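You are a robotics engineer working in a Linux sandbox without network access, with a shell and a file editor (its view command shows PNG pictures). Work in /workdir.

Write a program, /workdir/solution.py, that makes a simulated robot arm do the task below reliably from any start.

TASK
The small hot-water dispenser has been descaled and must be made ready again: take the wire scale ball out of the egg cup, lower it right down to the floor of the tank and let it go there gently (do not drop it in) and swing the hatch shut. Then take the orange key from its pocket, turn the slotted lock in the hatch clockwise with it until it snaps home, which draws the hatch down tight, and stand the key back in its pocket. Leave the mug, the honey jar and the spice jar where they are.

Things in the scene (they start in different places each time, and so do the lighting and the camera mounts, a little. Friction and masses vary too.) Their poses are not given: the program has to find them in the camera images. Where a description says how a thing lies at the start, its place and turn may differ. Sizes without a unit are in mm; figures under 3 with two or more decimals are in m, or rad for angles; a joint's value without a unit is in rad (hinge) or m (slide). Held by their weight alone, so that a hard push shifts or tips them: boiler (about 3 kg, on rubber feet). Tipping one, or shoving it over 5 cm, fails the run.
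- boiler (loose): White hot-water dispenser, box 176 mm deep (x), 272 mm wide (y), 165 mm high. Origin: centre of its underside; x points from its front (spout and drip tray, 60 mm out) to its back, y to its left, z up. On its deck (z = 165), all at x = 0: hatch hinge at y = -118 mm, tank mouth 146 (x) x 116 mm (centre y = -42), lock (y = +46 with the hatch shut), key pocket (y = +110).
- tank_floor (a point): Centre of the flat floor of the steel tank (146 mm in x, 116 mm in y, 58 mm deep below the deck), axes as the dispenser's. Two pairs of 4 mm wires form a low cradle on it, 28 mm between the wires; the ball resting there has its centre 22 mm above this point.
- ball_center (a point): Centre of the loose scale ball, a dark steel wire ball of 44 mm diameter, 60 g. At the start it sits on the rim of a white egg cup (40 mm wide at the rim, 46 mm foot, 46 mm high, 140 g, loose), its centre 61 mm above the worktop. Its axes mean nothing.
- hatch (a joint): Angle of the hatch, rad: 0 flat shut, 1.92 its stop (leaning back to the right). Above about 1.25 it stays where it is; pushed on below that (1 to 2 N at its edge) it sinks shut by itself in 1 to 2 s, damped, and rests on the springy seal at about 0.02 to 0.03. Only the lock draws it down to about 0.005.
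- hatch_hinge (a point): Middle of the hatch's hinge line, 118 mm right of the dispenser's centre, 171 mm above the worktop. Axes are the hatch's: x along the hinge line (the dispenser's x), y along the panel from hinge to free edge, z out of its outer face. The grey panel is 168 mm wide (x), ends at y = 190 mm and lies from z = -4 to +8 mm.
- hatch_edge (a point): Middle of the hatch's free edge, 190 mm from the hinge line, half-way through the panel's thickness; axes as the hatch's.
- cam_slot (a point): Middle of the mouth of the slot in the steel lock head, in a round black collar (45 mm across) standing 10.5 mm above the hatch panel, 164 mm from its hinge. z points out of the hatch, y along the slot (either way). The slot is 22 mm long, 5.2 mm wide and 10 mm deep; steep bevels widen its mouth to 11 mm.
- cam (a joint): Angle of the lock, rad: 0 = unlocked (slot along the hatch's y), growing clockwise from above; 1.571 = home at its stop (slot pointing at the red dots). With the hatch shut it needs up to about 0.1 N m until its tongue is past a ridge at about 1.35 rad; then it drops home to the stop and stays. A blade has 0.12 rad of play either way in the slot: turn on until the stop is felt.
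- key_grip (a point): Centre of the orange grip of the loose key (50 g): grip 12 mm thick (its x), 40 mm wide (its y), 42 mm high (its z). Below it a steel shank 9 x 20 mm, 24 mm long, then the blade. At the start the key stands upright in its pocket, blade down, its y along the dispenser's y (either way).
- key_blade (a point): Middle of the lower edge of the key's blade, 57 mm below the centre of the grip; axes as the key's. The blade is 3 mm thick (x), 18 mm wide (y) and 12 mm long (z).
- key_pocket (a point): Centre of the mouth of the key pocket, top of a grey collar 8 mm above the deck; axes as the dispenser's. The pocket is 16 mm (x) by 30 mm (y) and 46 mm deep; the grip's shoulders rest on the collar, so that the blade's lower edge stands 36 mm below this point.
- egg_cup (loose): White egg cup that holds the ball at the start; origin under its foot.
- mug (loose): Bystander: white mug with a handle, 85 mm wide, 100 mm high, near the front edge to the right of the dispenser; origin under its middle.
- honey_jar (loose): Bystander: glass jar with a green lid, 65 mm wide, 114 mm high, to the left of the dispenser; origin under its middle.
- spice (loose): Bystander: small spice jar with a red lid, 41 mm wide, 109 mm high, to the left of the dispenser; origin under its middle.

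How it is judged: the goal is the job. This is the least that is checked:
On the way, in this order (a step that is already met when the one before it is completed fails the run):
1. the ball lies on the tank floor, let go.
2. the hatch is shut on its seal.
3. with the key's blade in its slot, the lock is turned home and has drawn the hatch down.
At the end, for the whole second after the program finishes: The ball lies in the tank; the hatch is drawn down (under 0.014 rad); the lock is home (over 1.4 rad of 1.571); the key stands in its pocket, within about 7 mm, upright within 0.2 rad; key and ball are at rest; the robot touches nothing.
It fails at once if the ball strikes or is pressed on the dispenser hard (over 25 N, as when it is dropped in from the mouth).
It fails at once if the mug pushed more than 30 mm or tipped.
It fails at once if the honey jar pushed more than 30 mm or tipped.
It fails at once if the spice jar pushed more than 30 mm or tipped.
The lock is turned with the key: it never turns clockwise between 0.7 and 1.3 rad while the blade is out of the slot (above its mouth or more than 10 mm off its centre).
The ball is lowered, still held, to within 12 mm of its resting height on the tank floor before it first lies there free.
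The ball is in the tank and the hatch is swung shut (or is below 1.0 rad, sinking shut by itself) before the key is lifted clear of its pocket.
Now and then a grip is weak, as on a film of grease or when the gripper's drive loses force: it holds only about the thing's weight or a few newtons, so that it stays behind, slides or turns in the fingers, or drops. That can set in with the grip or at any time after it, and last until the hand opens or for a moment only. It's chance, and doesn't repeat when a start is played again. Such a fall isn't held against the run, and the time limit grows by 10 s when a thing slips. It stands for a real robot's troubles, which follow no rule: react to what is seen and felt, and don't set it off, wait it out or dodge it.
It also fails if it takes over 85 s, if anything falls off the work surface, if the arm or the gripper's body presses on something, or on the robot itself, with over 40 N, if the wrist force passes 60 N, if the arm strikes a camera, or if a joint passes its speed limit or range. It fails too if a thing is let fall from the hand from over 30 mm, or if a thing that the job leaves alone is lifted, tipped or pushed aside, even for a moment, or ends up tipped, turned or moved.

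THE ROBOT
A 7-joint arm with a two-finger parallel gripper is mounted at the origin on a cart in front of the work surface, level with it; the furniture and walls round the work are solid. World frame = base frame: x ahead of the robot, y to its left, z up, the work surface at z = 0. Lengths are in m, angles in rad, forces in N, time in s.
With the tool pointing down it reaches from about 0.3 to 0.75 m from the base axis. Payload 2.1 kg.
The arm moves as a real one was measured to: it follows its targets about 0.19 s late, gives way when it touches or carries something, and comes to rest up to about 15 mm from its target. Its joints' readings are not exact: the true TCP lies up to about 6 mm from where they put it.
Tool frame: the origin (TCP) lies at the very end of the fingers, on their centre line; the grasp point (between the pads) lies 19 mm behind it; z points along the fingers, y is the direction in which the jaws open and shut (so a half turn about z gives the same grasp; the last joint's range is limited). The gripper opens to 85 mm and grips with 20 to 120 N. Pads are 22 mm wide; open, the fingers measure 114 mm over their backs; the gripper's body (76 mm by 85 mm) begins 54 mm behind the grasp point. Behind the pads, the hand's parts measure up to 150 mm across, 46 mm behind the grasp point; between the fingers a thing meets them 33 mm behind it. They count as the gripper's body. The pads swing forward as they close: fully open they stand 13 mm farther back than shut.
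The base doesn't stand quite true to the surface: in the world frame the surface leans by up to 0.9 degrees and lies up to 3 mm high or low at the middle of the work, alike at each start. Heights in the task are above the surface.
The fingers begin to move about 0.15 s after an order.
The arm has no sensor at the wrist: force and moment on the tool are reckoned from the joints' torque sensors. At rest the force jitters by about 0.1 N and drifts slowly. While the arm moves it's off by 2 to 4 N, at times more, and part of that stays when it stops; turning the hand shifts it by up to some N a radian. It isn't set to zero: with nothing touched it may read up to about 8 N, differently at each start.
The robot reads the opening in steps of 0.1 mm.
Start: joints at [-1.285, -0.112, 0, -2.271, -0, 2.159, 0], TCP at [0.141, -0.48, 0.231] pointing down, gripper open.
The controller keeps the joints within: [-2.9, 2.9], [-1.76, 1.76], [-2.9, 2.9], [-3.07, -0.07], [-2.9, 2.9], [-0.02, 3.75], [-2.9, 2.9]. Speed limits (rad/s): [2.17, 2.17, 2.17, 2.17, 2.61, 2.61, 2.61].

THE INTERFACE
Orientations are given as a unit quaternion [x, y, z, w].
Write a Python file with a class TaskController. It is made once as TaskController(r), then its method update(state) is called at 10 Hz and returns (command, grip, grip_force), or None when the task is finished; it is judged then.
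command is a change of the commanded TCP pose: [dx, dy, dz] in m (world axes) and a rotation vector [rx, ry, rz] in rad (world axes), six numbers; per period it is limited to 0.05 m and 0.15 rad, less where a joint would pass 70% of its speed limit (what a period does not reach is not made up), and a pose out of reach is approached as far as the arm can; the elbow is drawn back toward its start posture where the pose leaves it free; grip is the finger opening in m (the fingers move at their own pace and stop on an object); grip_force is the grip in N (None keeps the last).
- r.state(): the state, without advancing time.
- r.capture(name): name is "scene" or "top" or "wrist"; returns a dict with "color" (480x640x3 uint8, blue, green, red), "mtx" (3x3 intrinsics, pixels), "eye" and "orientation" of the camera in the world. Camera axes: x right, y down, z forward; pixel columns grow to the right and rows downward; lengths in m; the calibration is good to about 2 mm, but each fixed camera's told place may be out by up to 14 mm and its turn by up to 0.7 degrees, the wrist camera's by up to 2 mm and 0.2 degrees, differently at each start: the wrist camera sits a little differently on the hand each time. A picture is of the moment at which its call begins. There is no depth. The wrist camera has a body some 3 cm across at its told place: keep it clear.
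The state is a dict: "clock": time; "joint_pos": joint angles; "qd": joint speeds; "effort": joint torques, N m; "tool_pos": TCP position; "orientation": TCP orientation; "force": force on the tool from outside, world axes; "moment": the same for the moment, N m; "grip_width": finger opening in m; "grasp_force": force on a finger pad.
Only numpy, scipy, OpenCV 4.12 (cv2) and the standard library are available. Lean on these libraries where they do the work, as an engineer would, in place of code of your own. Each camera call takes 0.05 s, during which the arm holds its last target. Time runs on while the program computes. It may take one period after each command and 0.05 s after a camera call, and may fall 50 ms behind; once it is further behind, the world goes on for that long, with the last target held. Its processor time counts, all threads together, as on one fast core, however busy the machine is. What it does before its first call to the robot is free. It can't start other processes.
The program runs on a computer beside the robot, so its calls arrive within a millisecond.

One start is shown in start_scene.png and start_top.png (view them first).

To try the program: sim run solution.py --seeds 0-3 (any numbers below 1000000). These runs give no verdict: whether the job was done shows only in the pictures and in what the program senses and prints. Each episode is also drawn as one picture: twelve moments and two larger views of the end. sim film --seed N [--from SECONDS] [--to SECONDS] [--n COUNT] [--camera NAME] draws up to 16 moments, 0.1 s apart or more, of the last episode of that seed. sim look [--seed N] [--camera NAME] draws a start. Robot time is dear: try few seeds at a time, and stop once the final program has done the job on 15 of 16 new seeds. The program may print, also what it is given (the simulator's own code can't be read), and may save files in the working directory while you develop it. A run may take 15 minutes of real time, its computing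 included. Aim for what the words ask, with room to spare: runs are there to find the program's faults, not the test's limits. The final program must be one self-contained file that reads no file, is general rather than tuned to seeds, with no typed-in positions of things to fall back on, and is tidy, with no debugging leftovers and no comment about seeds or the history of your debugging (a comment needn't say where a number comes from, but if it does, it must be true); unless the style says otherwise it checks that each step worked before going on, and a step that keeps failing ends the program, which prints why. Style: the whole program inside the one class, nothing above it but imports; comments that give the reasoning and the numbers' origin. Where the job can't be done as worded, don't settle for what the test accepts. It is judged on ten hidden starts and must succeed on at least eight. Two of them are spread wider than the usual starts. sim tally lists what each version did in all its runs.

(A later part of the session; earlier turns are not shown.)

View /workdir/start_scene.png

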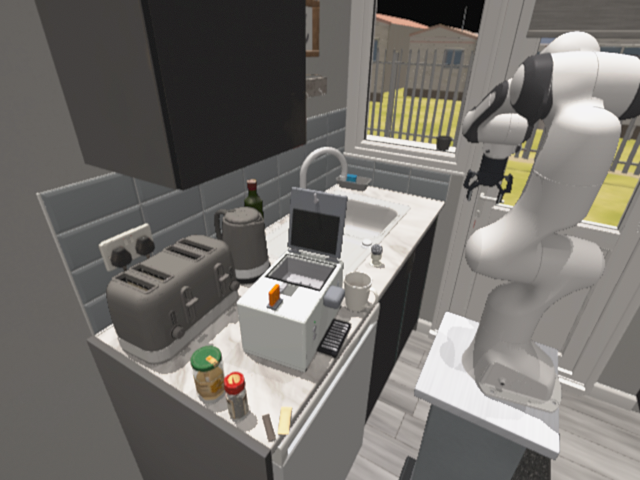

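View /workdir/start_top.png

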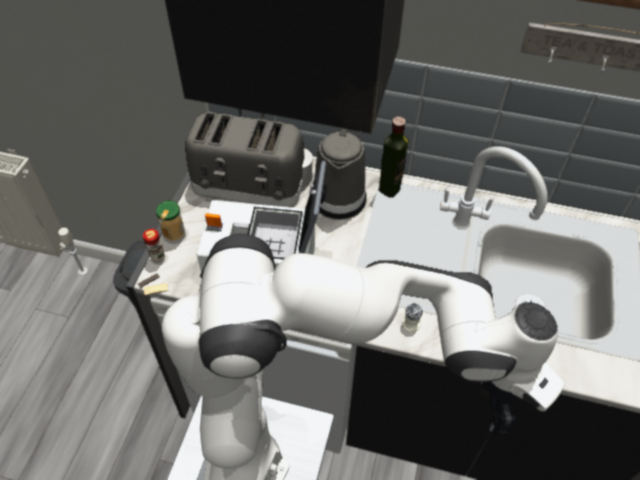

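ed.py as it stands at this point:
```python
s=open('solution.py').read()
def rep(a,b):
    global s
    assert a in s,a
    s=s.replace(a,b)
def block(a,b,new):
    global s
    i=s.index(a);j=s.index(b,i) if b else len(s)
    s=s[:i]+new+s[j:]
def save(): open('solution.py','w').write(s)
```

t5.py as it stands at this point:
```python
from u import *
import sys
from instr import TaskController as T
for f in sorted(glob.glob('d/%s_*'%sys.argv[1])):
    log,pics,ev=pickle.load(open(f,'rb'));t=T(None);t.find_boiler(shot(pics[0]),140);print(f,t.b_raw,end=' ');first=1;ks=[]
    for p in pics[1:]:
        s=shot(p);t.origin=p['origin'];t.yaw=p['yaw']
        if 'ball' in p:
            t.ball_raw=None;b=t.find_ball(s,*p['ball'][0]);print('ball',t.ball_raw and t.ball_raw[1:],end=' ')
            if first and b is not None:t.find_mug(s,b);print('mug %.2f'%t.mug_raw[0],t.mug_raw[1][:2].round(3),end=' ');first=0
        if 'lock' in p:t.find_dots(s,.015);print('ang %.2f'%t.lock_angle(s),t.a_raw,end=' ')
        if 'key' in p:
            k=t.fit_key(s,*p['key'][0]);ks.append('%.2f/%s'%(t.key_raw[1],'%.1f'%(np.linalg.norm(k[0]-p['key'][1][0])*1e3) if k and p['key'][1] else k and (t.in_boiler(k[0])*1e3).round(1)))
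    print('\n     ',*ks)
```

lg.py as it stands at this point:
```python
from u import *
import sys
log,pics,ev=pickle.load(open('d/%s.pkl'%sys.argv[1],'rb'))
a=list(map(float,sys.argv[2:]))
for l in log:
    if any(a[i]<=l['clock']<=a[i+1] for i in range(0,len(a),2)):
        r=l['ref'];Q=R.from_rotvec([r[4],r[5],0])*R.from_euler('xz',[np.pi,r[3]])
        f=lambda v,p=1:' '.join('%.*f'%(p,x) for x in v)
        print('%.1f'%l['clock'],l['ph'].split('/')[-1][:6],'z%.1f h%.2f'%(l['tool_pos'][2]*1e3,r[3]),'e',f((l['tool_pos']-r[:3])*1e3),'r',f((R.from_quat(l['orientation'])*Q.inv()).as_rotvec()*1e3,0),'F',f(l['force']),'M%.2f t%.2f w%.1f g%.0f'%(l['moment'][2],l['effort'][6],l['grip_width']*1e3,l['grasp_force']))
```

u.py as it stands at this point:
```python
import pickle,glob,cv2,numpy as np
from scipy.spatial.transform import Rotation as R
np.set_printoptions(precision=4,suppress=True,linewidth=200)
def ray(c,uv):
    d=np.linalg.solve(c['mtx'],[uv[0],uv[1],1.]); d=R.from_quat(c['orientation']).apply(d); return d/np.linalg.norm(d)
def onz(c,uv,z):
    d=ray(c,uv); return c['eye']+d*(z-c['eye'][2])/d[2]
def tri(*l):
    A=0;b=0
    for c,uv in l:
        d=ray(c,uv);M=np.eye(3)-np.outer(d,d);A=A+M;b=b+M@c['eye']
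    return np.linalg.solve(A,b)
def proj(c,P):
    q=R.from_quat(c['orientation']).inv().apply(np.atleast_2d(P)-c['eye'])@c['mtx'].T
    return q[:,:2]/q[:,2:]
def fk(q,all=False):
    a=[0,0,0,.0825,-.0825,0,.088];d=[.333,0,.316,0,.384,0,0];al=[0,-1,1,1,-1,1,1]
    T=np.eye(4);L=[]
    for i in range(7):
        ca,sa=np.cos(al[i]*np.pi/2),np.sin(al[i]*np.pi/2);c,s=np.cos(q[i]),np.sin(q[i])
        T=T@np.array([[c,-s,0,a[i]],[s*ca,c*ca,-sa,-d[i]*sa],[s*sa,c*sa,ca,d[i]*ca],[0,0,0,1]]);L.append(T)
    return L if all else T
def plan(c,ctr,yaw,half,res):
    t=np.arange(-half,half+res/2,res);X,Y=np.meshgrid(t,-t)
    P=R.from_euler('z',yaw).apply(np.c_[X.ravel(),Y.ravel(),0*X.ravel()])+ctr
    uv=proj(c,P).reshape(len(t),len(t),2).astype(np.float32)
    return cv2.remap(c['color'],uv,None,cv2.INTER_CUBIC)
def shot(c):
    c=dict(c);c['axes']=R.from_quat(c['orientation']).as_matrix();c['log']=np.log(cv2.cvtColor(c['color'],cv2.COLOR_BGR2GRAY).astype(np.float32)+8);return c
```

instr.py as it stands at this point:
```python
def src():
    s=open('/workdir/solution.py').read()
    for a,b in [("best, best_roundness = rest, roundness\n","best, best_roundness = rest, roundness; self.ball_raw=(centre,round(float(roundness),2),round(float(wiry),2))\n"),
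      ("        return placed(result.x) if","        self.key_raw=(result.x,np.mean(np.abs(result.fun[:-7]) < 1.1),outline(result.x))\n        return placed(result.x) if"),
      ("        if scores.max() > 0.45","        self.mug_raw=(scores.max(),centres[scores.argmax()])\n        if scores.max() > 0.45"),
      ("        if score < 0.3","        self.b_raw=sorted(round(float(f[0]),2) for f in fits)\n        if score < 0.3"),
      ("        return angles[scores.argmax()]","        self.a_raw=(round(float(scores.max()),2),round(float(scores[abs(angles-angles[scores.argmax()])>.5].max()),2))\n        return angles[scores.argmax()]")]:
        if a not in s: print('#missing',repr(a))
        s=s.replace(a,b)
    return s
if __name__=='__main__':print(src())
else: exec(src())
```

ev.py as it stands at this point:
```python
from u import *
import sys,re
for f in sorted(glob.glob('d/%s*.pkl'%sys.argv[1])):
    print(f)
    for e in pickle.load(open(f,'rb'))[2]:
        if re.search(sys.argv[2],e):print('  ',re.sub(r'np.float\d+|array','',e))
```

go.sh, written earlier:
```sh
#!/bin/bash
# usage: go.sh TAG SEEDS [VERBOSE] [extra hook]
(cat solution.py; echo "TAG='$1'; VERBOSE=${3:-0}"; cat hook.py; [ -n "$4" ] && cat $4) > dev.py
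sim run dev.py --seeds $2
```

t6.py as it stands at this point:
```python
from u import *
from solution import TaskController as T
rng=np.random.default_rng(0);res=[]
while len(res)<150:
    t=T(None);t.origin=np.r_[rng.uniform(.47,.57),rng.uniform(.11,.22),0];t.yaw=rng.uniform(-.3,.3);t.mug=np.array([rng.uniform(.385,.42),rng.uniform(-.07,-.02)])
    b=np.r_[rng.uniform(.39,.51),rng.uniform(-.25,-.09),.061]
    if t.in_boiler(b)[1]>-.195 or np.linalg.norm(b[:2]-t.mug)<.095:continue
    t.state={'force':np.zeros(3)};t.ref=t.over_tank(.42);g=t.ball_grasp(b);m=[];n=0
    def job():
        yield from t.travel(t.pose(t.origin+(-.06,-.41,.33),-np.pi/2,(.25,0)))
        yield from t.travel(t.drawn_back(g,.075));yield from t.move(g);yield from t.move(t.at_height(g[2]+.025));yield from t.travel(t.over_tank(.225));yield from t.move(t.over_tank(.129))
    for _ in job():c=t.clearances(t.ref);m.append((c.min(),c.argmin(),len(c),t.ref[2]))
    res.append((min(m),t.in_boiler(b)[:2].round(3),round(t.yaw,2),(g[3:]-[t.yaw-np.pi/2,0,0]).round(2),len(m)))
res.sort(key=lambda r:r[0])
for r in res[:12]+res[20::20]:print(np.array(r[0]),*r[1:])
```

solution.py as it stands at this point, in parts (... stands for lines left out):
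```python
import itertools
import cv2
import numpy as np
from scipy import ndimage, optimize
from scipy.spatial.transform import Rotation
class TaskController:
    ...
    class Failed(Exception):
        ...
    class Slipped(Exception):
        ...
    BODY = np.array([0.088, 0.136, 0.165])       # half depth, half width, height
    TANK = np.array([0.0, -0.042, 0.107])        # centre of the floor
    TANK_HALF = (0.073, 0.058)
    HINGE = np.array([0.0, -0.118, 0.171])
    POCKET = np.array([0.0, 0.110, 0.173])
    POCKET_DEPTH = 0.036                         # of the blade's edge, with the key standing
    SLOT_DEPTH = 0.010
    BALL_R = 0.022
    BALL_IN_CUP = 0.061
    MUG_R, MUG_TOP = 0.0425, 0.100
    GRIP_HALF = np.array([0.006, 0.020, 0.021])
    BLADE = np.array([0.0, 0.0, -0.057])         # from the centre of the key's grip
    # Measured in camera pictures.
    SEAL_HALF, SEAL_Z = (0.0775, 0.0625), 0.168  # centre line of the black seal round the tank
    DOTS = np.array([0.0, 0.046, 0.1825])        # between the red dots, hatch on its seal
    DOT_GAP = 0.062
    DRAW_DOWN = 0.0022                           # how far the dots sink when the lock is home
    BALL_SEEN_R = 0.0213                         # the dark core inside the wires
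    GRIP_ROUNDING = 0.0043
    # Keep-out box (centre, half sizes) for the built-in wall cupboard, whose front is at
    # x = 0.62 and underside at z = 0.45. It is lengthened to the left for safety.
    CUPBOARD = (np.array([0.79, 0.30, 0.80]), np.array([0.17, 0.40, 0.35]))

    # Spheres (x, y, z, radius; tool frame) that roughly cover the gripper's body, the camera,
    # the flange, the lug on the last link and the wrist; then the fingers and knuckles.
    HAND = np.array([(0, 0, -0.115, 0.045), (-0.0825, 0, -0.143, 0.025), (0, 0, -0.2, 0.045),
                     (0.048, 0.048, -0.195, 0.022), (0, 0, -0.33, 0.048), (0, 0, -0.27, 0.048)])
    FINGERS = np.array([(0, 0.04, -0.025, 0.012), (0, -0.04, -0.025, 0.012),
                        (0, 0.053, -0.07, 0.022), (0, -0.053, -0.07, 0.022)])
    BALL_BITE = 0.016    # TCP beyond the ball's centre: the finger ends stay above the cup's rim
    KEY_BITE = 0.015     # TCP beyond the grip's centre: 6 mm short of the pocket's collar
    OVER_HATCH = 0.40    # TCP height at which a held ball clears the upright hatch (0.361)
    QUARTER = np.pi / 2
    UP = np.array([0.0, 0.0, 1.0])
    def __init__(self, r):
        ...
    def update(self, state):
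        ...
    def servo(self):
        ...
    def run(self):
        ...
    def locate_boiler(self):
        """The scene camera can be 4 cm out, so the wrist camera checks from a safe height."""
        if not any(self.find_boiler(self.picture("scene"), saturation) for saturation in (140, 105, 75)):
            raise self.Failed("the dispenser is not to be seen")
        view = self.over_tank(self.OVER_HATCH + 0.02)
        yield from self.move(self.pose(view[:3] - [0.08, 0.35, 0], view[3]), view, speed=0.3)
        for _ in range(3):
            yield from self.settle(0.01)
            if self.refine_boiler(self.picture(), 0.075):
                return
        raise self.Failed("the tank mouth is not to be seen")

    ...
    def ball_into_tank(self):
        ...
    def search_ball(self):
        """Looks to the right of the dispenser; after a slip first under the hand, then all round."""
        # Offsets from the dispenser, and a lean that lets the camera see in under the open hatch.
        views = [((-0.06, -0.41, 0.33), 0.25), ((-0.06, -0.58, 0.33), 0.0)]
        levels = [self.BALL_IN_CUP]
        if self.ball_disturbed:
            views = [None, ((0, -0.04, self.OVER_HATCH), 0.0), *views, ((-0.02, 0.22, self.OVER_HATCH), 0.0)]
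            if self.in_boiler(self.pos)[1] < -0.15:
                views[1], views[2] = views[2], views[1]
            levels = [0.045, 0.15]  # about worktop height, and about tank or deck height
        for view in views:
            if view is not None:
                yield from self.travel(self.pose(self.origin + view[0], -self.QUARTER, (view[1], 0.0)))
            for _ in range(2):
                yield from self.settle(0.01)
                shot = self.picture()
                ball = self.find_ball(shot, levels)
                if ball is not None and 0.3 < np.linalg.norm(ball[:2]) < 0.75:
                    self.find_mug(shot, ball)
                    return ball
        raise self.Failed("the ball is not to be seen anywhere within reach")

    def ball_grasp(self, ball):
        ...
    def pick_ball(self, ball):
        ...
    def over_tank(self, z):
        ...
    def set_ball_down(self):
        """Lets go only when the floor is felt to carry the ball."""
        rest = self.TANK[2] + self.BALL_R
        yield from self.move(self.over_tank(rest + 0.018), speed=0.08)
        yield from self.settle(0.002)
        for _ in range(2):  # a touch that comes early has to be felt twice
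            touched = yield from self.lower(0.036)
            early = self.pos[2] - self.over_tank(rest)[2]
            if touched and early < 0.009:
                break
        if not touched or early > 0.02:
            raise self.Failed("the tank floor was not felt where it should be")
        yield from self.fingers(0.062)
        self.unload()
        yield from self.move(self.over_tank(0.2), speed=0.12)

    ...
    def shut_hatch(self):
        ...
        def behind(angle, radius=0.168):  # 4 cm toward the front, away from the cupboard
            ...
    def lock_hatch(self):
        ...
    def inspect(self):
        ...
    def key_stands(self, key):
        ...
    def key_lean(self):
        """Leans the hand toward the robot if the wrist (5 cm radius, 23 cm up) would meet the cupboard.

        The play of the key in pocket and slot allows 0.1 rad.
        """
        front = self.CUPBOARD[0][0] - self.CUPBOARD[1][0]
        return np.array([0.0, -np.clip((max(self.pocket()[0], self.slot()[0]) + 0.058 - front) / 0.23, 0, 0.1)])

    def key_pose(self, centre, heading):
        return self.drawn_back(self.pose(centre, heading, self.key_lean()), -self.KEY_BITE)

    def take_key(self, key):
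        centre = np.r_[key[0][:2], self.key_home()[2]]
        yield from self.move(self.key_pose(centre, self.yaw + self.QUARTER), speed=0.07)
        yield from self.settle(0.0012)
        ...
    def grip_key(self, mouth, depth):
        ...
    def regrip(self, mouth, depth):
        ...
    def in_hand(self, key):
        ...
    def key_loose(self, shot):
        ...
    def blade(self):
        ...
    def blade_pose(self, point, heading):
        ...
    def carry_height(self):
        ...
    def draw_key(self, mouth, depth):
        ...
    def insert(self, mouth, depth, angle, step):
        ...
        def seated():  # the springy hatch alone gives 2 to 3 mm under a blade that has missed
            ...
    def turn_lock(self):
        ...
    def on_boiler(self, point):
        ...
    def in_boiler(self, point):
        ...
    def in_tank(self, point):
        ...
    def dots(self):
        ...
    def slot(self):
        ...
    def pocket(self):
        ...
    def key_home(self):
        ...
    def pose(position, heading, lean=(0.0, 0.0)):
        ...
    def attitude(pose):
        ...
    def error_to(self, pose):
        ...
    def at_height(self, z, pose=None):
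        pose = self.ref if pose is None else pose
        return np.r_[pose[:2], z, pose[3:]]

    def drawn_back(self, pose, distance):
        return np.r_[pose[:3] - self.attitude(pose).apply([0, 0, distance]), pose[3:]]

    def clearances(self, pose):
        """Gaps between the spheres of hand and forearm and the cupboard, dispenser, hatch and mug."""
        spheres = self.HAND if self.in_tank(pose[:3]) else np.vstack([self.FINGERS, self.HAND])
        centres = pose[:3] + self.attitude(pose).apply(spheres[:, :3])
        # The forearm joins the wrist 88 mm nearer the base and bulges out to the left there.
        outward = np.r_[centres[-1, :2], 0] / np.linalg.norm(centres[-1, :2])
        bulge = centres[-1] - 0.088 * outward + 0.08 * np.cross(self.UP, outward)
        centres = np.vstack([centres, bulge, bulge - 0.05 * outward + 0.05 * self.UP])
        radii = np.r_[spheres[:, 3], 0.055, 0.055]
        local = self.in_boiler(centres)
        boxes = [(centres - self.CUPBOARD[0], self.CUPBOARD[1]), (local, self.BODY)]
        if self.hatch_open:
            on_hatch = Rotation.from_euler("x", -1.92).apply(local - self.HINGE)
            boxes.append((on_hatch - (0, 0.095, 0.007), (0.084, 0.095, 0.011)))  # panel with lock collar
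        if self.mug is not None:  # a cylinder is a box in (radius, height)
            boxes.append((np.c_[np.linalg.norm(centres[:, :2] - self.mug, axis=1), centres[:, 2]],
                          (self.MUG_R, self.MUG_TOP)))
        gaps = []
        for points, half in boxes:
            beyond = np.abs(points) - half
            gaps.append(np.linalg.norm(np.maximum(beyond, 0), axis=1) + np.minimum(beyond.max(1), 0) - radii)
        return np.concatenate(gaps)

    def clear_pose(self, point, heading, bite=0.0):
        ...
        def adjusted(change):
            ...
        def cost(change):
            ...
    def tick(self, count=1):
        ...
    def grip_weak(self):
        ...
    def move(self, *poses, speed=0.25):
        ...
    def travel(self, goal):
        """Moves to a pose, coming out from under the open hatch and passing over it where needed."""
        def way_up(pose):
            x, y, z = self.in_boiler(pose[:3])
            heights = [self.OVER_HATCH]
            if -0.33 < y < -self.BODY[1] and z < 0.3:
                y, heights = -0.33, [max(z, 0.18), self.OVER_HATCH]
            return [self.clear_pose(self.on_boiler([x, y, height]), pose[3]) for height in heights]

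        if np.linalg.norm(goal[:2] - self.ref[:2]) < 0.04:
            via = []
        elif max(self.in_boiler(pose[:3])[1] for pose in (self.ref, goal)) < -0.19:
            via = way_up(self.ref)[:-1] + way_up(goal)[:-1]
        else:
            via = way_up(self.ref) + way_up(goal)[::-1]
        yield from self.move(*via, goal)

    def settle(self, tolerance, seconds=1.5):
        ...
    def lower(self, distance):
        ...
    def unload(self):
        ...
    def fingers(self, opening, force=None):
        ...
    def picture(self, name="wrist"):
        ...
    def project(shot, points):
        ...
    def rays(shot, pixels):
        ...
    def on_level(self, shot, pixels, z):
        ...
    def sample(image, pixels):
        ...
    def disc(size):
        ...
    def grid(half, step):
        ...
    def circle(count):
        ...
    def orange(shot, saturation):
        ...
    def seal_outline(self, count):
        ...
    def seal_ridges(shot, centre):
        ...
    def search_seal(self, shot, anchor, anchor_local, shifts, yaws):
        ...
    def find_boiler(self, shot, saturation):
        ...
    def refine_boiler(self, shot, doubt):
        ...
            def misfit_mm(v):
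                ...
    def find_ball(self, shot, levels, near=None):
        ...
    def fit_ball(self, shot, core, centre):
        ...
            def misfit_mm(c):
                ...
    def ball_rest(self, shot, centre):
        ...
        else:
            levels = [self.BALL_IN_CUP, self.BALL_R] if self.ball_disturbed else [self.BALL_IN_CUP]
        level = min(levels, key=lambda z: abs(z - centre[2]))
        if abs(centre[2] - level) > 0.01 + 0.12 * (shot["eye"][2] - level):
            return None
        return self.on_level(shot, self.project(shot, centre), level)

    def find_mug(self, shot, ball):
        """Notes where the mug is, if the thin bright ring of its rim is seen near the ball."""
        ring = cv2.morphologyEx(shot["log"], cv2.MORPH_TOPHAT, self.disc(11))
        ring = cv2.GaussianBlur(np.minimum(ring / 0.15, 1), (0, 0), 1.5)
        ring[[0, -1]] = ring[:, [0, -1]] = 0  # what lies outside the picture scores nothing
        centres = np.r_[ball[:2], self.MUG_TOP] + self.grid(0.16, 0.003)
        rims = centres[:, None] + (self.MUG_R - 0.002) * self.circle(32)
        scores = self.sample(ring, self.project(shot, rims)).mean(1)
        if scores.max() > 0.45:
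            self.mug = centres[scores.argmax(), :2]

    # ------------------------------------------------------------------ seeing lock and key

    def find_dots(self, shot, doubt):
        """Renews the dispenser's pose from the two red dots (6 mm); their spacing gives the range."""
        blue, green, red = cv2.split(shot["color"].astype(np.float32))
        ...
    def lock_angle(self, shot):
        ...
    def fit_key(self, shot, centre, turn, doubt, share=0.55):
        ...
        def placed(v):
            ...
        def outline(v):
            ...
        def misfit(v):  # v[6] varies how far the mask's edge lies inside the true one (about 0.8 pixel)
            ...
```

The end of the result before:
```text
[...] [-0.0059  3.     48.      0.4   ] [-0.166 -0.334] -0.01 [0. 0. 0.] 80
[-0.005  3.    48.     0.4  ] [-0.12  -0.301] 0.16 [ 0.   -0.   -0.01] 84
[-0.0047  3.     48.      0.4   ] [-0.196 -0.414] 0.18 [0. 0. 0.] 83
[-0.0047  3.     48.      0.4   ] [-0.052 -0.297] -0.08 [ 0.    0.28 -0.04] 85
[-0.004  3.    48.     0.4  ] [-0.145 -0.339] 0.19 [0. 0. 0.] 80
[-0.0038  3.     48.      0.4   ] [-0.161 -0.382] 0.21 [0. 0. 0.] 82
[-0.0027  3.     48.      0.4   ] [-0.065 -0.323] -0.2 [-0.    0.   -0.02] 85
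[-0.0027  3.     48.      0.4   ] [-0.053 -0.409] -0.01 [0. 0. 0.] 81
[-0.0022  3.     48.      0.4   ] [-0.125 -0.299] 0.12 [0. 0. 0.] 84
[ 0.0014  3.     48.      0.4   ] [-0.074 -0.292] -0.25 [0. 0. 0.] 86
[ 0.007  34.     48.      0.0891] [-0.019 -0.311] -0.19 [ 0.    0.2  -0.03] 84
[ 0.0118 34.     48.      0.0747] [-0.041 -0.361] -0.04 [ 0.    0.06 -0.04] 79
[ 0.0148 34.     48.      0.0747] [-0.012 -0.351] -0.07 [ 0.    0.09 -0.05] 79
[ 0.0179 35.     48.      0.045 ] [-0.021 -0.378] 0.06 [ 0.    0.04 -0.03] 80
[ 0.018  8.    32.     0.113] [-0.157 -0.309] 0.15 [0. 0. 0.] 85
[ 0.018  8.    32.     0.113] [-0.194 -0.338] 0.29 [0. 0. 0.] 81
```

```bash
cd /workdir; python3 - <<'E'
from ed import *
rep("spheres = self.HAND if self.in_tank(pose[:3]) else np.vstack([self.FINGERS, self.HAND])","reaching_in = self.in_tank(pose[:3]) and pose[2] < self.BODY[2]\n        spheres = self.HAND if reaching_in else np.vstack([self.FINGERS, self.HAND])")
rep('''        rims = centres[:, None] + (self.MUG_R - 0.002) * self.circle(32)
        scores = self.sample(ring, self.project(shot, rims)).mean(1)
''','''        rim, inside = (self.sample(ring, self.project(shot, centres[:, None] + (self.MUG_R - inset) * self.circle(32)))
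                       for inset in (0.002, 0.009))
        scores = (rim - inside).mean(1)  # the plain inner wall tells it from speckled things
''')
save()
E
python3 t5.py [bc] | grep -o '^d.*mug [^b]*'; python3 t6.py; python3 lg.py c_20004 2 4 12 13.5 17.5 20.5| awk 'NR%2'; python3 - <<'E'
from u import *
from instr import TaskController as T
for n,k,b in (('c_08318',3,[.497,-.097]),('c_02139',3,[.455,-.131])):
    t=T(None);t.find_mug(shot(pickle.load(open('d/%s.pkl'%n,'rb'))[1][k]),b);print(t.mug_raw)
E
```

```text
d/b_01568.pkl [0.22, 0.42] ball (0.73, 0.35) mug 0.18 [ 0.373 -0.314] 
d/b_03273.pkl [0.24, 0.49] ball (0.79, 0.35) mug 0.27 [ 0.349 -0.397] 
d/b_12512.pkl [0.45] ball (0.88, 0.22) mug 0.16 [ 0.335 -0.414] 
d/b_40747.pkl [0.46] ball (0.88, 0.29) mug 0.25 [ 0.361 -0.382] 
d/c_02139.pkl [0.17, 0.49] ball (0.75, 0.35) mug 0.12 [ 0.395 -0.293] 
d/c_04662.pkl [0.15, 0.5] ball (0.81, 0.43) mug 0.42 [ 0.392 -0.043] 
d/c_07429.pkl [0.38] ball (0.92, 0.4) mug 0.28 [ 0.327 -0.441] 
d/c_08318.pkl [0.42] ball (0.69, 0.21) mug 0.11 [ 0.377 -0.215] 
d/c_14876.pkl [0.11, 0.49] ball (0.96, 0.31) mug 0.31 [ 0.314 -0.424] 
d/c_18210.pkl [0.2, 0.53] ball (0.92, 0.33) mug 0.24 [ 0.324 -0.447] 
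d/c_20004.pkl [0.5] ball (0.9, 0.24) mug 0.18 [ 0.293 -0.32 ] 
d/c_27045.pkl [0.24, 0.51] ball (0.88, 0.37) mug 0.24 [ 0.405 -0.029] 
[-0.02    3.     48.      0.4003] [-0.139 -0.344] 0.21 [0. 0. 0.] 87
[-0.0015 34.     48.      0.1045] [-0.051 -0.256] 0.19 [ 0.    0.27 -0.29] 85
[-0.0001 34.     48.      0.1082] [-0.025 -0.29 ] 0.02 [ 0.    0.33 -0.15] 85
[ 0.0035 34.     48.      0.089 ] [-0.052 -0.302] -0.0 [ 0.    0.28 -0.01] 84
[ 0.004  34.     48.      0.0889] [-0.024 -0.3  ] -0.07 [-0.    0.27 -0.06] 84
[ 0.0046 34.     48.      0.0888] [-0.052 -0.297] -0.08 [ 0.    0.28 -0.04] 85
[ 0.0051 34.     48.      0.0891] [-0.077 -0.304] 0.15 [ 0.    0.26 -0.06] 84
[ 0.0056 34.     48.      0.0882] [-0.056 -0.283] -0.02 [ 0.    0.31 -0.06] 85
[ 0.0056 34.     48.      0.0876] [-0.043 -0.272] -0.23 [ 0.    0.32 -0.06] 85
[ 0.0058 29.     48.      0.12  ] [-0.114 -0.262] 0.17 [0. 0. 0.] 85
[ 0.0064 34.     48.      0.0894] [-0.032 -0.332] -0.1 [ 0.    0.16 -0.05] 81
[ 0.0065 34.     48.      0.0883] [-0.088 -0.286] 0.05 [ 0.    0.29 -0.08] 85
[ 0.0093 34.     48.      0.0893] [-0.001 -0.327] -0.24 [ 0.    0.12 -0.02] 81
[ 0.0115  3.     48.      0.3596] [-0.128 -0.316] -0.0 [0. 0. 0.] 85
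[ 0.0133 34.     48.      0.0747] [-0.063 -0.362] 0.16 [-0.    0.08 -0.02] 80
[ 0.0157  3.     48.      0.3627] [-0.115 -0.421] 0.11 [0. 0. 0.] 82
[ 0.0177 35.     48.      0.0453] [-0.012 -0.351] -0.06 [-0.   0.2 -0. ] 79
[ 0.018 12.    48.     0.17 ] [-0.124 -0.337] 0.02 [0. 0. 0.] 79
[ 0.018 12.    48.     0.17 ] [-0.129 -0.382] 0.16 [0. 0. 0.] 81
2.0 move z404.7 h-1.67 e -23.0 -105.2 -1.3 r -14 -15 12 F 0.2 4.0 1.5 M0.06 t0.39 w85.0 g0
2.2 move z406.3 h-1.67 e -20.8 -65.8 0.3 r -1 -21 10 F -0.3 5.8 1.1 M0.12 t0.42 w85.0 g0
2.5 move z406.6 h-1.67 e -10.8 -21.0 0.6 r 3 -22 9 F -0.0 6.6 1.9 M0.08 t0.34 w85.0 g0
2.6 settle z404.4 h-1.67 e -1.7 -0.5 -1.6 r 10 -12 7 F -0.4 6.1 3.2 M0.16 t0.45 w85.0 g0
2.9 settle z403.6 h-1.67 e 2.2 -0.6 -2.4 r 14 -2 2 F 0.3 6.1 2.6 M0.08 t0.44 w85.0 g0
3.1 move z405.7 h-1.67 e 1.9 1.2 10.2 r 8 -0 1 F 0.5 6.4 2.8 M-0.02 t0.33 w85.0 g0
3.3 move z404.6 h-1.66 e 3.8 26.5 9.6 r 6 1 -5 F 0.9 6.3 2.9 M-0.05 t0.21 w85.0 g0
3.5 move z398.1 h-1.65 e 9.1 68.4 3.1 r 3 15 -32 F -0.8 7.5 2.3 M0.17 t-0.26 w85.0 g0
3.7 move z393.3 h-1.63 e 16.6 98.4 -1.7 r -4 26 -44 F 0.0 7.2 0.3 M0.11 t-0.28 w85.0 g0
3.9 move z395.4 h-1.61 e 18.3 107.5 0.4 r -9 26 -47 F -0.2 8.6 1.6 M0.17 t-0.18 w85.0 g0
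12.0 move z386.4 h-1.67 e -10.2 -15.4 51.6 r 21 -12 -2 F 0.1 6.2 1.5 M0.14 t0.44 w41.9 g41
12.2 move z357.7 h-1.67 e -3.4 1.5 83.3 r 18 10 -4 F -0.8 7.0 3.1 M0.25 t0.56 w41.9 g41
12.4 move z301.7 h-1.67 e 5.1 3.4 76.0 r 19 6 -6 F 0.2 6.9 2.8 M0.17 t0.52 w41.9 g41
12.6 move z241.1 h-1.67 e 1.5 2.1 31.9 r 17 14 -6 F 1.3 5.1 -0.3 M-0.11 t0.25 w41.9 g41
12.8 settle z209.5 h-1.67 e -2.9 1.8 0.3 r 14 20 -5 F -1.1 5.3 1.0 M0.21 t0.58 w41.9 g41
13.0 settle z207.0 h-1.67 e -1.1 1.8 -2.1 r 11 11 -4 F -1.0 5.7 3.5 M0.25 t0.61 w41.9 g41
13.2 move z207.2 h-1.67 e 1.0 0.6 7.6 r 6 4 -3 F -1.7 5.0 3.1 M0.31 t0.66 w41.9 g41
13.4 move z205.9 h-1.67 e 2.0 -0.9 30.3 r 4 1 -4 F -1.2 5.3 3.8 M0.28 t0.64 w41.9 g41
17.6 move z287.5 h-1.67 e 3.7 2.3 -85.6 r -4 -4 -4 F 0.1 5.7 0.6 M0.11 t-0.24 w20.0 g0
17.9 move z354.2 h-1.67 e 10.2 34.1 -40.7 r -2 -14 -4 F -2.5 6.7 2.9 M0.41 t0.03 w20.0 g0
18.1 move z388.7 h-1.67 e 22.8 73.5 -6.3 r -2 -15 -2 F -0.8 7.8 3.6 M0.22 t-0.18 w20.0 g0
18.2 move z394.8 h-1.67 e 35.1 83.8 -0.2 r -3 -5 -3 F -0.3 6.4 1.1 M0.20 t-0.15 w20.0 g0
18.4 move z394.8 h-1.67 e 30.6 56.5 4.4 r 5 2 -9 F 0.6 5.1 0.3 M0.05 t-0.27 w20.0 g0
18.6 move z395.6 h-1.67 e 11.7 16.5 37.7 r 17 4 -11 F 0.8 5.5 1.7 M-0.03 t-0.33 w20.0 g0
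18.9 move z378.7 h-1.67 e 0.5 4.6 57.0 r 21 10 -7 F 0.0 5.8 4.8 M0.02 t-0.30 w20.0 g0
19.1 move z339.1 h-1.67 e 0.3 4.9 26.2 r 16 8 -3 F 0.3 4.6 1.9 M0.05 t-0.30 w20.0 g0
19.2 move z313.8 h-1.67 e -4.3 -7.2 -1.8 r 14 16 -2 F -0.4 5.5 0.6 M0.11 t-0.22 w20.0 g0
19.4 move z313.3 h-1.67 e -5.2 -30.2 -8.6 r 11 11 4 F -0.2 4.8 2.2 M0.10 t0.31 w20.0 g0
19.6 move z316.5 h-1.67 e -4.8 -36.3 -11.0 r 3 3 20 F 0.1 5.2 0.8 M0.04 t0.42 w20.0 g0
19.9 move z322.8 h-1.67 e -2.3 -35.5 -8.3 r -6 -9 18 F -1.2 5.4 2.9 M0.26 t0.59 w20.0 g0
20.1 move z328.4 h-1.67 e -1.5 -39.5 -6.2 r -11 -21 15 F 0.5 6.1 0.8 M0.00 t0.35 w20.0 g0
20.2 move z332.8 h-1.67 e -3.7 -42.1 -1.0 r -14 -22 11 F -0.2 3.1 0.6 M0.12 t0.46 w20.0 g1
20.4 move z334.5 h-1.67 e -4.5 -41.8 7.5 r -12 -19 9 F 0.7 3.8 1.7 M-0.05 t0.28 w20.0 g0
(np.float32(0.34420937), array([ 0.391, -0.038,  0.1  ]))
(np.float32(0.34157658), array([ 0.4  , -0.042,  0.1  ]))
```

```bash
cd /workdir; python3 - <<'E'
from ed import *
block("        def way_up(pose):","        if np.linalg.norm(goal[:2]",'''        def way_up(pose):
            x, y, z = self.in_boiler(pose[:3])
            if -0.35 < y < -self.BODY[1] and z < 0.3:
                out = self.on_boiler([x, -0.37, max(z, 0.15)])
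                return [self.clear_pose(out, pose[3]), self.aloft(out, pose[3])]
            return [self.aloft(pose, pose[3])]

''')
rep('''    def clearances(self''','''    def aloft(self, point, heading):
        """Upright pose above the hatch's top, with the knuckles (75 mm out) short of the cupboard."""
        return self.pose([min(point[0], self.CUPBOARD_FRONT - 0.1), point[1], self.OVER_HATCH], heading)

    def clearances(self''')
block("    # Keep-out box","\n    # Spheres",'''    # The built-in wall cupboard: its front, and a keep-out box (centre, half sizes) that starts
    # at its underside, z = 0.45, and is lengthened to the left for safety.
    CUPBOARD_FRONT = 0.62
    CUPBOARD = (np.array([CUPBOARD_FRONT + 0.17, 0.30, 0.80]), np.array([0.17, 0.40, 0.35]))
''')
block("        front = self.CUPBOARD[0]","\n    def key_pose",'''        overlap = max(self.pocket()[0], self.slot()[0]) + 0.058 - self.CUPBOARD_FRONT
        return np.array([0.0, -np.clip(overlap / 0.23, 0, 0.1)])
''')
rep("view = self.over_tank(self.OVER_HATCH + 0.02)","view = self.aloft(self.on_boiler(self.TANK), self.yaw - self.QUARTER)")
block("        # Offsets from the dispenser, and","            for _ in range(2):\n                yield from self.settle(0.01)",'''        # The lean lets the camera see in under the open hatch.
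        views = [self.pose(self.origin + (-0.06, -0.41, 0.33), -self.QUARTER, (0.25, 0.0)),
                 self.pose(self.origin + (-0.06, -0.58, 0.33), -self.QUARTER)]
        levels = [self.BALL_IN_CUP]
        if self.ball_disturbed:
            tank, left = (self.aloft(self.on_boiler([0, y, 0]), -self.QUARTER) for y in (-0.03, 0.22))
            views.insert(int(self.in_boiler(self.pos)[1] < -0.15), tank)
            views = [self.ref, *views, left]
            levels = [0.045, 0.15]  # about worktop height, and about tank or deck height
        for view in views:
            yield from self.travel(view)
''')
rep("for inset in (0.002, 0.009))","for inset in (0.004, 0.011))")
save()
E
sed -i 's/t.ref=t.over_tank(.42)/t.ref=t.aloft(t.on_boiler(t.TANK),t.yaw-np.pi\/2)/' t6.py; python3 t6.py | head -8
cat > t7.py <<'E'
from u import *
from instr import TaskController as T
for n,k,b in (('c_08318',3,[.497,-.097]),('c_02139',3,[.455,-.131])):
    t=T(None);t.find_mug(shot(pickle.load(open('d/%s.pkl'%n,'rb'))[1][k]),b);print(t.mug_raw)
E
python3 t7.py; python3 t5.py [bc] | grep -o 'mug [^b]*'
```

```text
[-0.0059 34.     48.      0.1086] [-0.051 -0.256] 0.19 [ 0.    0.27 -0.29] 88
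[ 0.0054 34.     48.      0.0841] [-0.025 -0.29 ] 0.02 [ 0.    0.33 -0.15] 86
[ 0.0058 29.     48.      0.12  ] [-0.114 -0.262] 0.17 [0. 0. 0.] 88
[ 0.0077 34.     48.      0.0937] [-0.102 -0.257] 0.26 [-0.    0.23 -0.09] 88
[ 0.0086 34.     48.      0.0952] [-0.1   -0.268] 0.26 [ 0.    0.32 -0.05] 88
[ 0.0087 34.     48.      0.0847] [-0.052 -0.302] -0.0 [ 0.    0.28 -0.01] 86
[ 0.0088 34.     48.      0.0849] [-0.077 -0.304] 0.15 [ 0.    0.26 -0.06] 86
[ 0.0091 34.     48.      0.0835] [-0.088 -0.286] 0.05 [ 0.    0.29 -0.08] 87
(np.float32(0.29401994), array([ 0.394, -0.041,  0.1  ]))
(np.float32(0.30446166), array([ 0.403, -0.045,  0.1  ]))
mug 0.19 [ 0.37  -0.317] 
mug 0.25 [ 0.349 -0.394] 
mug 0.16 [ 0.5   -0.372] 
mug 0.27 [ 0.361 -0.382] 
mug 0.18 [ 0.305 -0.197] 
mug 0.39 [ 0.395 -0.043] 
mug 0.27 [ 0.519 -0.459] 
mug 0.11 [ 0.341 -0.221] 
mug 0.27 [ 0.311 -0.424] 
mug 0.25 [ 0.333 -0.423] 
mug 0.18 [ 0.293 -0.323] 
mug 0.34 [ 0.405 -0.029]
```

```bash
cd /workdir; python3 - <<'E'
from ed import *
block("    def find_mug","        if scores.max() > 0.45",'''    def find_mug(self, shot, ball):
        """Notes where the mug is, if edges near the ball run along a circle like its rim."""
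        du, dv = (cv2.Sobel(cv2.GaussianBlur(shot["log"], (0, 0), 1), -1, *order) for order in ((1, 0), (0, 1)))
        uu, vv, uv = (cv2.GaussianBlur(product, (0, 0), 2.5) for product in (du * du, dv * dv, du * dv))
        edges = (uu - vv + 2j * uv) / (uu + vv + 0.003)  # doubled angle: dark or light side does not matter
        edges[[0, -1]] = edges[:, [0, -1]] = 0  # what lies outside the picture scores nothing
        centres = np.r_[ball[:2], self.MUG_TOP] + self.grid(0.16, 0.004)[:, None]
        rims = self.project(shot, centres + (self.MUG_R - 0.003) * self.circle(32))
        spokes = (rims - self.project(shot, centres)) @ [1, 1j]
        scores = (self.sample(edges, rims) * spokes.conj() / spokes).real.mean(1)
''')
rep("self.mug = centres[scores.argmax(), :2]","self.mug = centres[scores.argmax(), 0, :2]")
save()
E
python3 t7.py; python3 t5.py [bc] | grep -o 'mug [^b]*'
```

```text
(np.float64(0.5371598507998168), array([[ 0.393, -0.041,  0.1  ]]))
(np.float64(0.6920707178696892), array([[ 0.403, -0.043,  0.1  ]]))
mug 0.34 [[ 0.425 -0.145  0.1  ]] 
mug 0.52 [[ 0.35  -0.397  0.1  ]] 
mug 0.38 [[ 0.419 -0.138  0.1  ]] 
mug 0.47 [[ 0.362 -0.391  0.1  ]] 
mug 0.33 [[ 0.432 -0.268  0.1  ]] 
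mug 0.61 [[ 0.393 -0.044  0.1  ]] 
mug 0.53 [[ 0.332 -0.444  0.1  ]] 
mug 0.37 [[ 0.451 -0.211  0.1  ]] 
mug 0.47 [[ 0.314 -0.428  0.1  ]] 
mug 0.53 [[ 0.519 -0.436  0.1  ]] 
mug 0.42 [[ 0.318 -0.313  0.1  ]] 
mug 0.48 [[ 0.408 -0.03   0.1  ]]
```

```bash
cd /workdir; python3 - <<'E'
from ed import *
rep("scores = (self.sample(edges, rims) * spokes.conj() / spokes).real.mean(1)","scores = (np.maximum((self.sample(edges, rims) * spokes.conj() / spokes).real, 0) ** 4).mean(1)")
rep("edges[[0, -1]] = edges[:, [0, -1]] = 0  # what lies outside the picture scores nothing","edges[0] = edges[310:] = edges[:, [0, -1]] = 0  # no score outside the picture or on the fingers")
save()
E
python3 t7.py; python3 t5.py [bc] | grep -o 'mug [^b]*' | tr '\n' ' '; ./go.sh d 9 ; ./go.sh d 14-17; python3 ev.py d_ 'ball|mug|lower|angle|False|None|#1 ref'
```

```text
(np.float64(0.4293908620550808), array([[ 0.393, -0.037,  0.1  ]]))
(np.float64(0.6207928682016419), array([[ 0.403, -0.043,  0.1  ]]))
mug 0.19 [[ 0.425 -0.141  0.1  ]]  mug 0.27 [[ 0.342 -0.077  0.1  ]]  mug 0.25 [[ 0.419 -0.138  0.1  ]]  mug 0.21 [[ 0.422 -0.211  0.1  ]]  mug 0.19 [[ 0.32  -0.108  0.1  ]]  mug 0.54 [[ 0.393 -0.044  0.1  ]]  mug 0.24 [[ 0.436 -0.184  0.1  ]]  mug 0.19 [[ 0.355 -0.163  0.1  ]]  mug 0.17 [[ 0.318 -0.184  0.1  ]]  mug 0.18 [[ 0.319 -0.192  0.1  ]]  mug 0.21 [[ 0.474 -0.141  0.1  ]]  mug 0.38 [[ 0.408 -0.03   0.1  ]]  seed 9: ran (53.13 s, 0.12 s of it while the program computed)
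  peaks (forces smoothed over 0.04 s; joint_speed as a share of its limit): {'wrist_N': 4.64, 'joint_speed': 0.62}
  printed:
    Done: ball in the tank, hatch locked, key in its pocket.
    id 08318
seed 9 drawn, picture: /workdir/pics/film_25_9.png
1 run
seed 14: ran (9.2 s)
  peaks (forces smoothed over 0.04 s; joint_speed as a share of its limit): {'wrist_N': 1.82, 'joint_speed': 0.35}
  printed:
    Stopped: the ball is not to be seen anywhere within reach.
    id 16127
seed 15: ran (52.32 s, 0.12 s of it while the program computed)
  peaks (forces smoothed over 0.04 s; joint_speed as a share of its limit): {'wrist_N': 6.0, 'joint_speed': 0.5}
  printed:
    Done: ball in the tank, hatch locked, key in its pocket.
    id 04707
seed 16: ran (53.28 s, 0.18 s of it while the program computed)
  peaks (forces smoothed over 0.04 s; joint_speed as a share of its limit): {'wrist_N': 6.16, 'joint_speed': 0.5}
  printed:
    Done: ball in the tank, hatch locked, key in its pocket.
    id 19374
seed 17: ran (52.72 s, 0.12 s of it while the program computed)
  peaks (forces smoothed over 0.04 s; joint_speed as a share of its limit): {'wrist_N': 5.98, 'joint_speed': 0.5}
  printed:
    Done: ball in the tank, hatch locked, key in its pocket.
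    id 22297
seed 14 drawn, picture: /workdir/pics/film_29_14.png
seed 15 drawn, picture: /workdir/pics/film_29_15.png
seed 16 drawn, picture: /workdir/pics/film_29_16.png
seed 17 drawn, picture: /workdir/pics/film_29_17.png
4 run
d/d_04707.pkl
   2.9 #1 refine True [ 0.5227  0.1735 -0.0004] 0.066
   5.4 #2 ball [ 0.4349 -0.2706  0.061 ] (([ 0.4353, -0.2698,  0.0653]), 0.98, 0.22)
   5.4 #2 mug ((0.2041029730877682), ([[ 0.3389, -0.1346,  0.1   ]]))
   7.0 #3 ball [ 0.4383 -0.2648  0.061 ] (([ 0.4383, -0.2641,  0.0628]), 0.81, 0.36)
   16.8 #4 lower True [  1.1 -42.6 116.4] lean [0. 0.]
   27.9 #6 angle 0.22000000000000064
   37.6 #9 lower True [  0.5  46.3 181.5] lean [-0.  0.]
   49.0 #13 lower True [  0.9 109.6 136.8] lean [-0.  0.]
   50.9 #15 angle 1.5800000000000018
d/d_08318.pkl
   2.9 #1 refine True [ 0.5509  0.1138 -0.0021] 0.108
   5.5 #2 ball [ 0.493  -0.1069  0.061 ] (([ 0.4931, -0.1084,  0.0654]), 0.73, 0.31)
   5.5 #2 mug ((0.35880909233138003), ([[ 0.389 , -0.0509,  0.1   ]]))
   7.6 #3 ball [ 0.4938 -0.1005  0.061 ] (([ 0.4938, -0.1004,  0.0605]), 0.77, 0.38)
   18.0 #4 lower True [  0.2 -42.9 116.3] lean [ 0. -0.]
   28.8 #6 angle 0.22000000000000064
   37.4 #9 lower True [  0.8  46.2 181.9] lean [-0.  0.]
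   49.9 #13 lower True [  1.  109.7 136.8] lean [-0. -0.]
   51.7 #15 angle 1.5600000000000018
d/d_16127.pkl
   2.9 #1 refine True [ 0.5479  0.1172 -0.0017] 0.14
   5.5 #2 ball None None
   6.0 #3 ball None None
   7.4 #4 ball [ 0.8201 -0.6392  0.061 ] (([ 0.8231, -0.6415,  0.0573]), 0.65, 0.14)
   7.8 #5 ball [ 0.8208 -0.6386  0.061 ] (([ 0.8223, -0.6398,  0.059 ]), 0.67, 0.14)
d/d_19374.pkl
   2.9 #1 refine True [ 0.5049  0.1534 -0.0002] -0.065
   5.5 #2 ball [ 0.4522 -0.1513  0.061 ] (([ 0.4522, -0.1511,  0.0599]), 0.83, 0.3)
   5.5 #2 mug ((0.48893860002170153), ([[ 0.3922, -0.0353,  0.1   ]]))
   7.4 #3 ball [ 0.4548 -0.1447  0.061 ] (([ 0.4549, -0.1448,  0.0592]), 0.88, 0.33)
   17.5 #4 lower True [  0.5 -41.9 117.7] lean [0. 0.]
   28.6 #6 angle 0.20000000000000062
   38.5 #9 lower True [  0.9  46.7 180.9] lean [-0. -0.]
   50.0 #13 lower True [  0.7 109.9 136.9] lean [-0. -0.]
   51.9 #15 angle 1.5800000000000018
d/d_22297.pkl
   2.9 #1 refine True [ 0.5291  0.1457 -0.0011] -0.06
   5.5 #2 ball [ 0.4079 -0.2033  0.061 ] (([ 0.4081, -0.2033,  0.0621]), 0.77, 0.36)
   5.5 #2 mug ((0.6216780640822208), ([[ 0.3999, -0.0553,  0.1   ]]))
   7.4 #3 ball [ 0.4123 -0.1985  0.061 ] (([ 0.4122, -0.1995,  0.0583]), 0.88, 0.28)
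   17.0 #4 lower True [  0.5 -42.5 116.1] lean [0. 0.]
   28.1 #6 angle 0.1600000000000006
   37.8 #9 lower True [  0.7  46.5 181.7] lean [-0. -0.]
   49.5 #13 lower True [  0.9 109.6 137.3] lean [-0. -0.]
   51.3 #15 angle 1.5600000000000018
```

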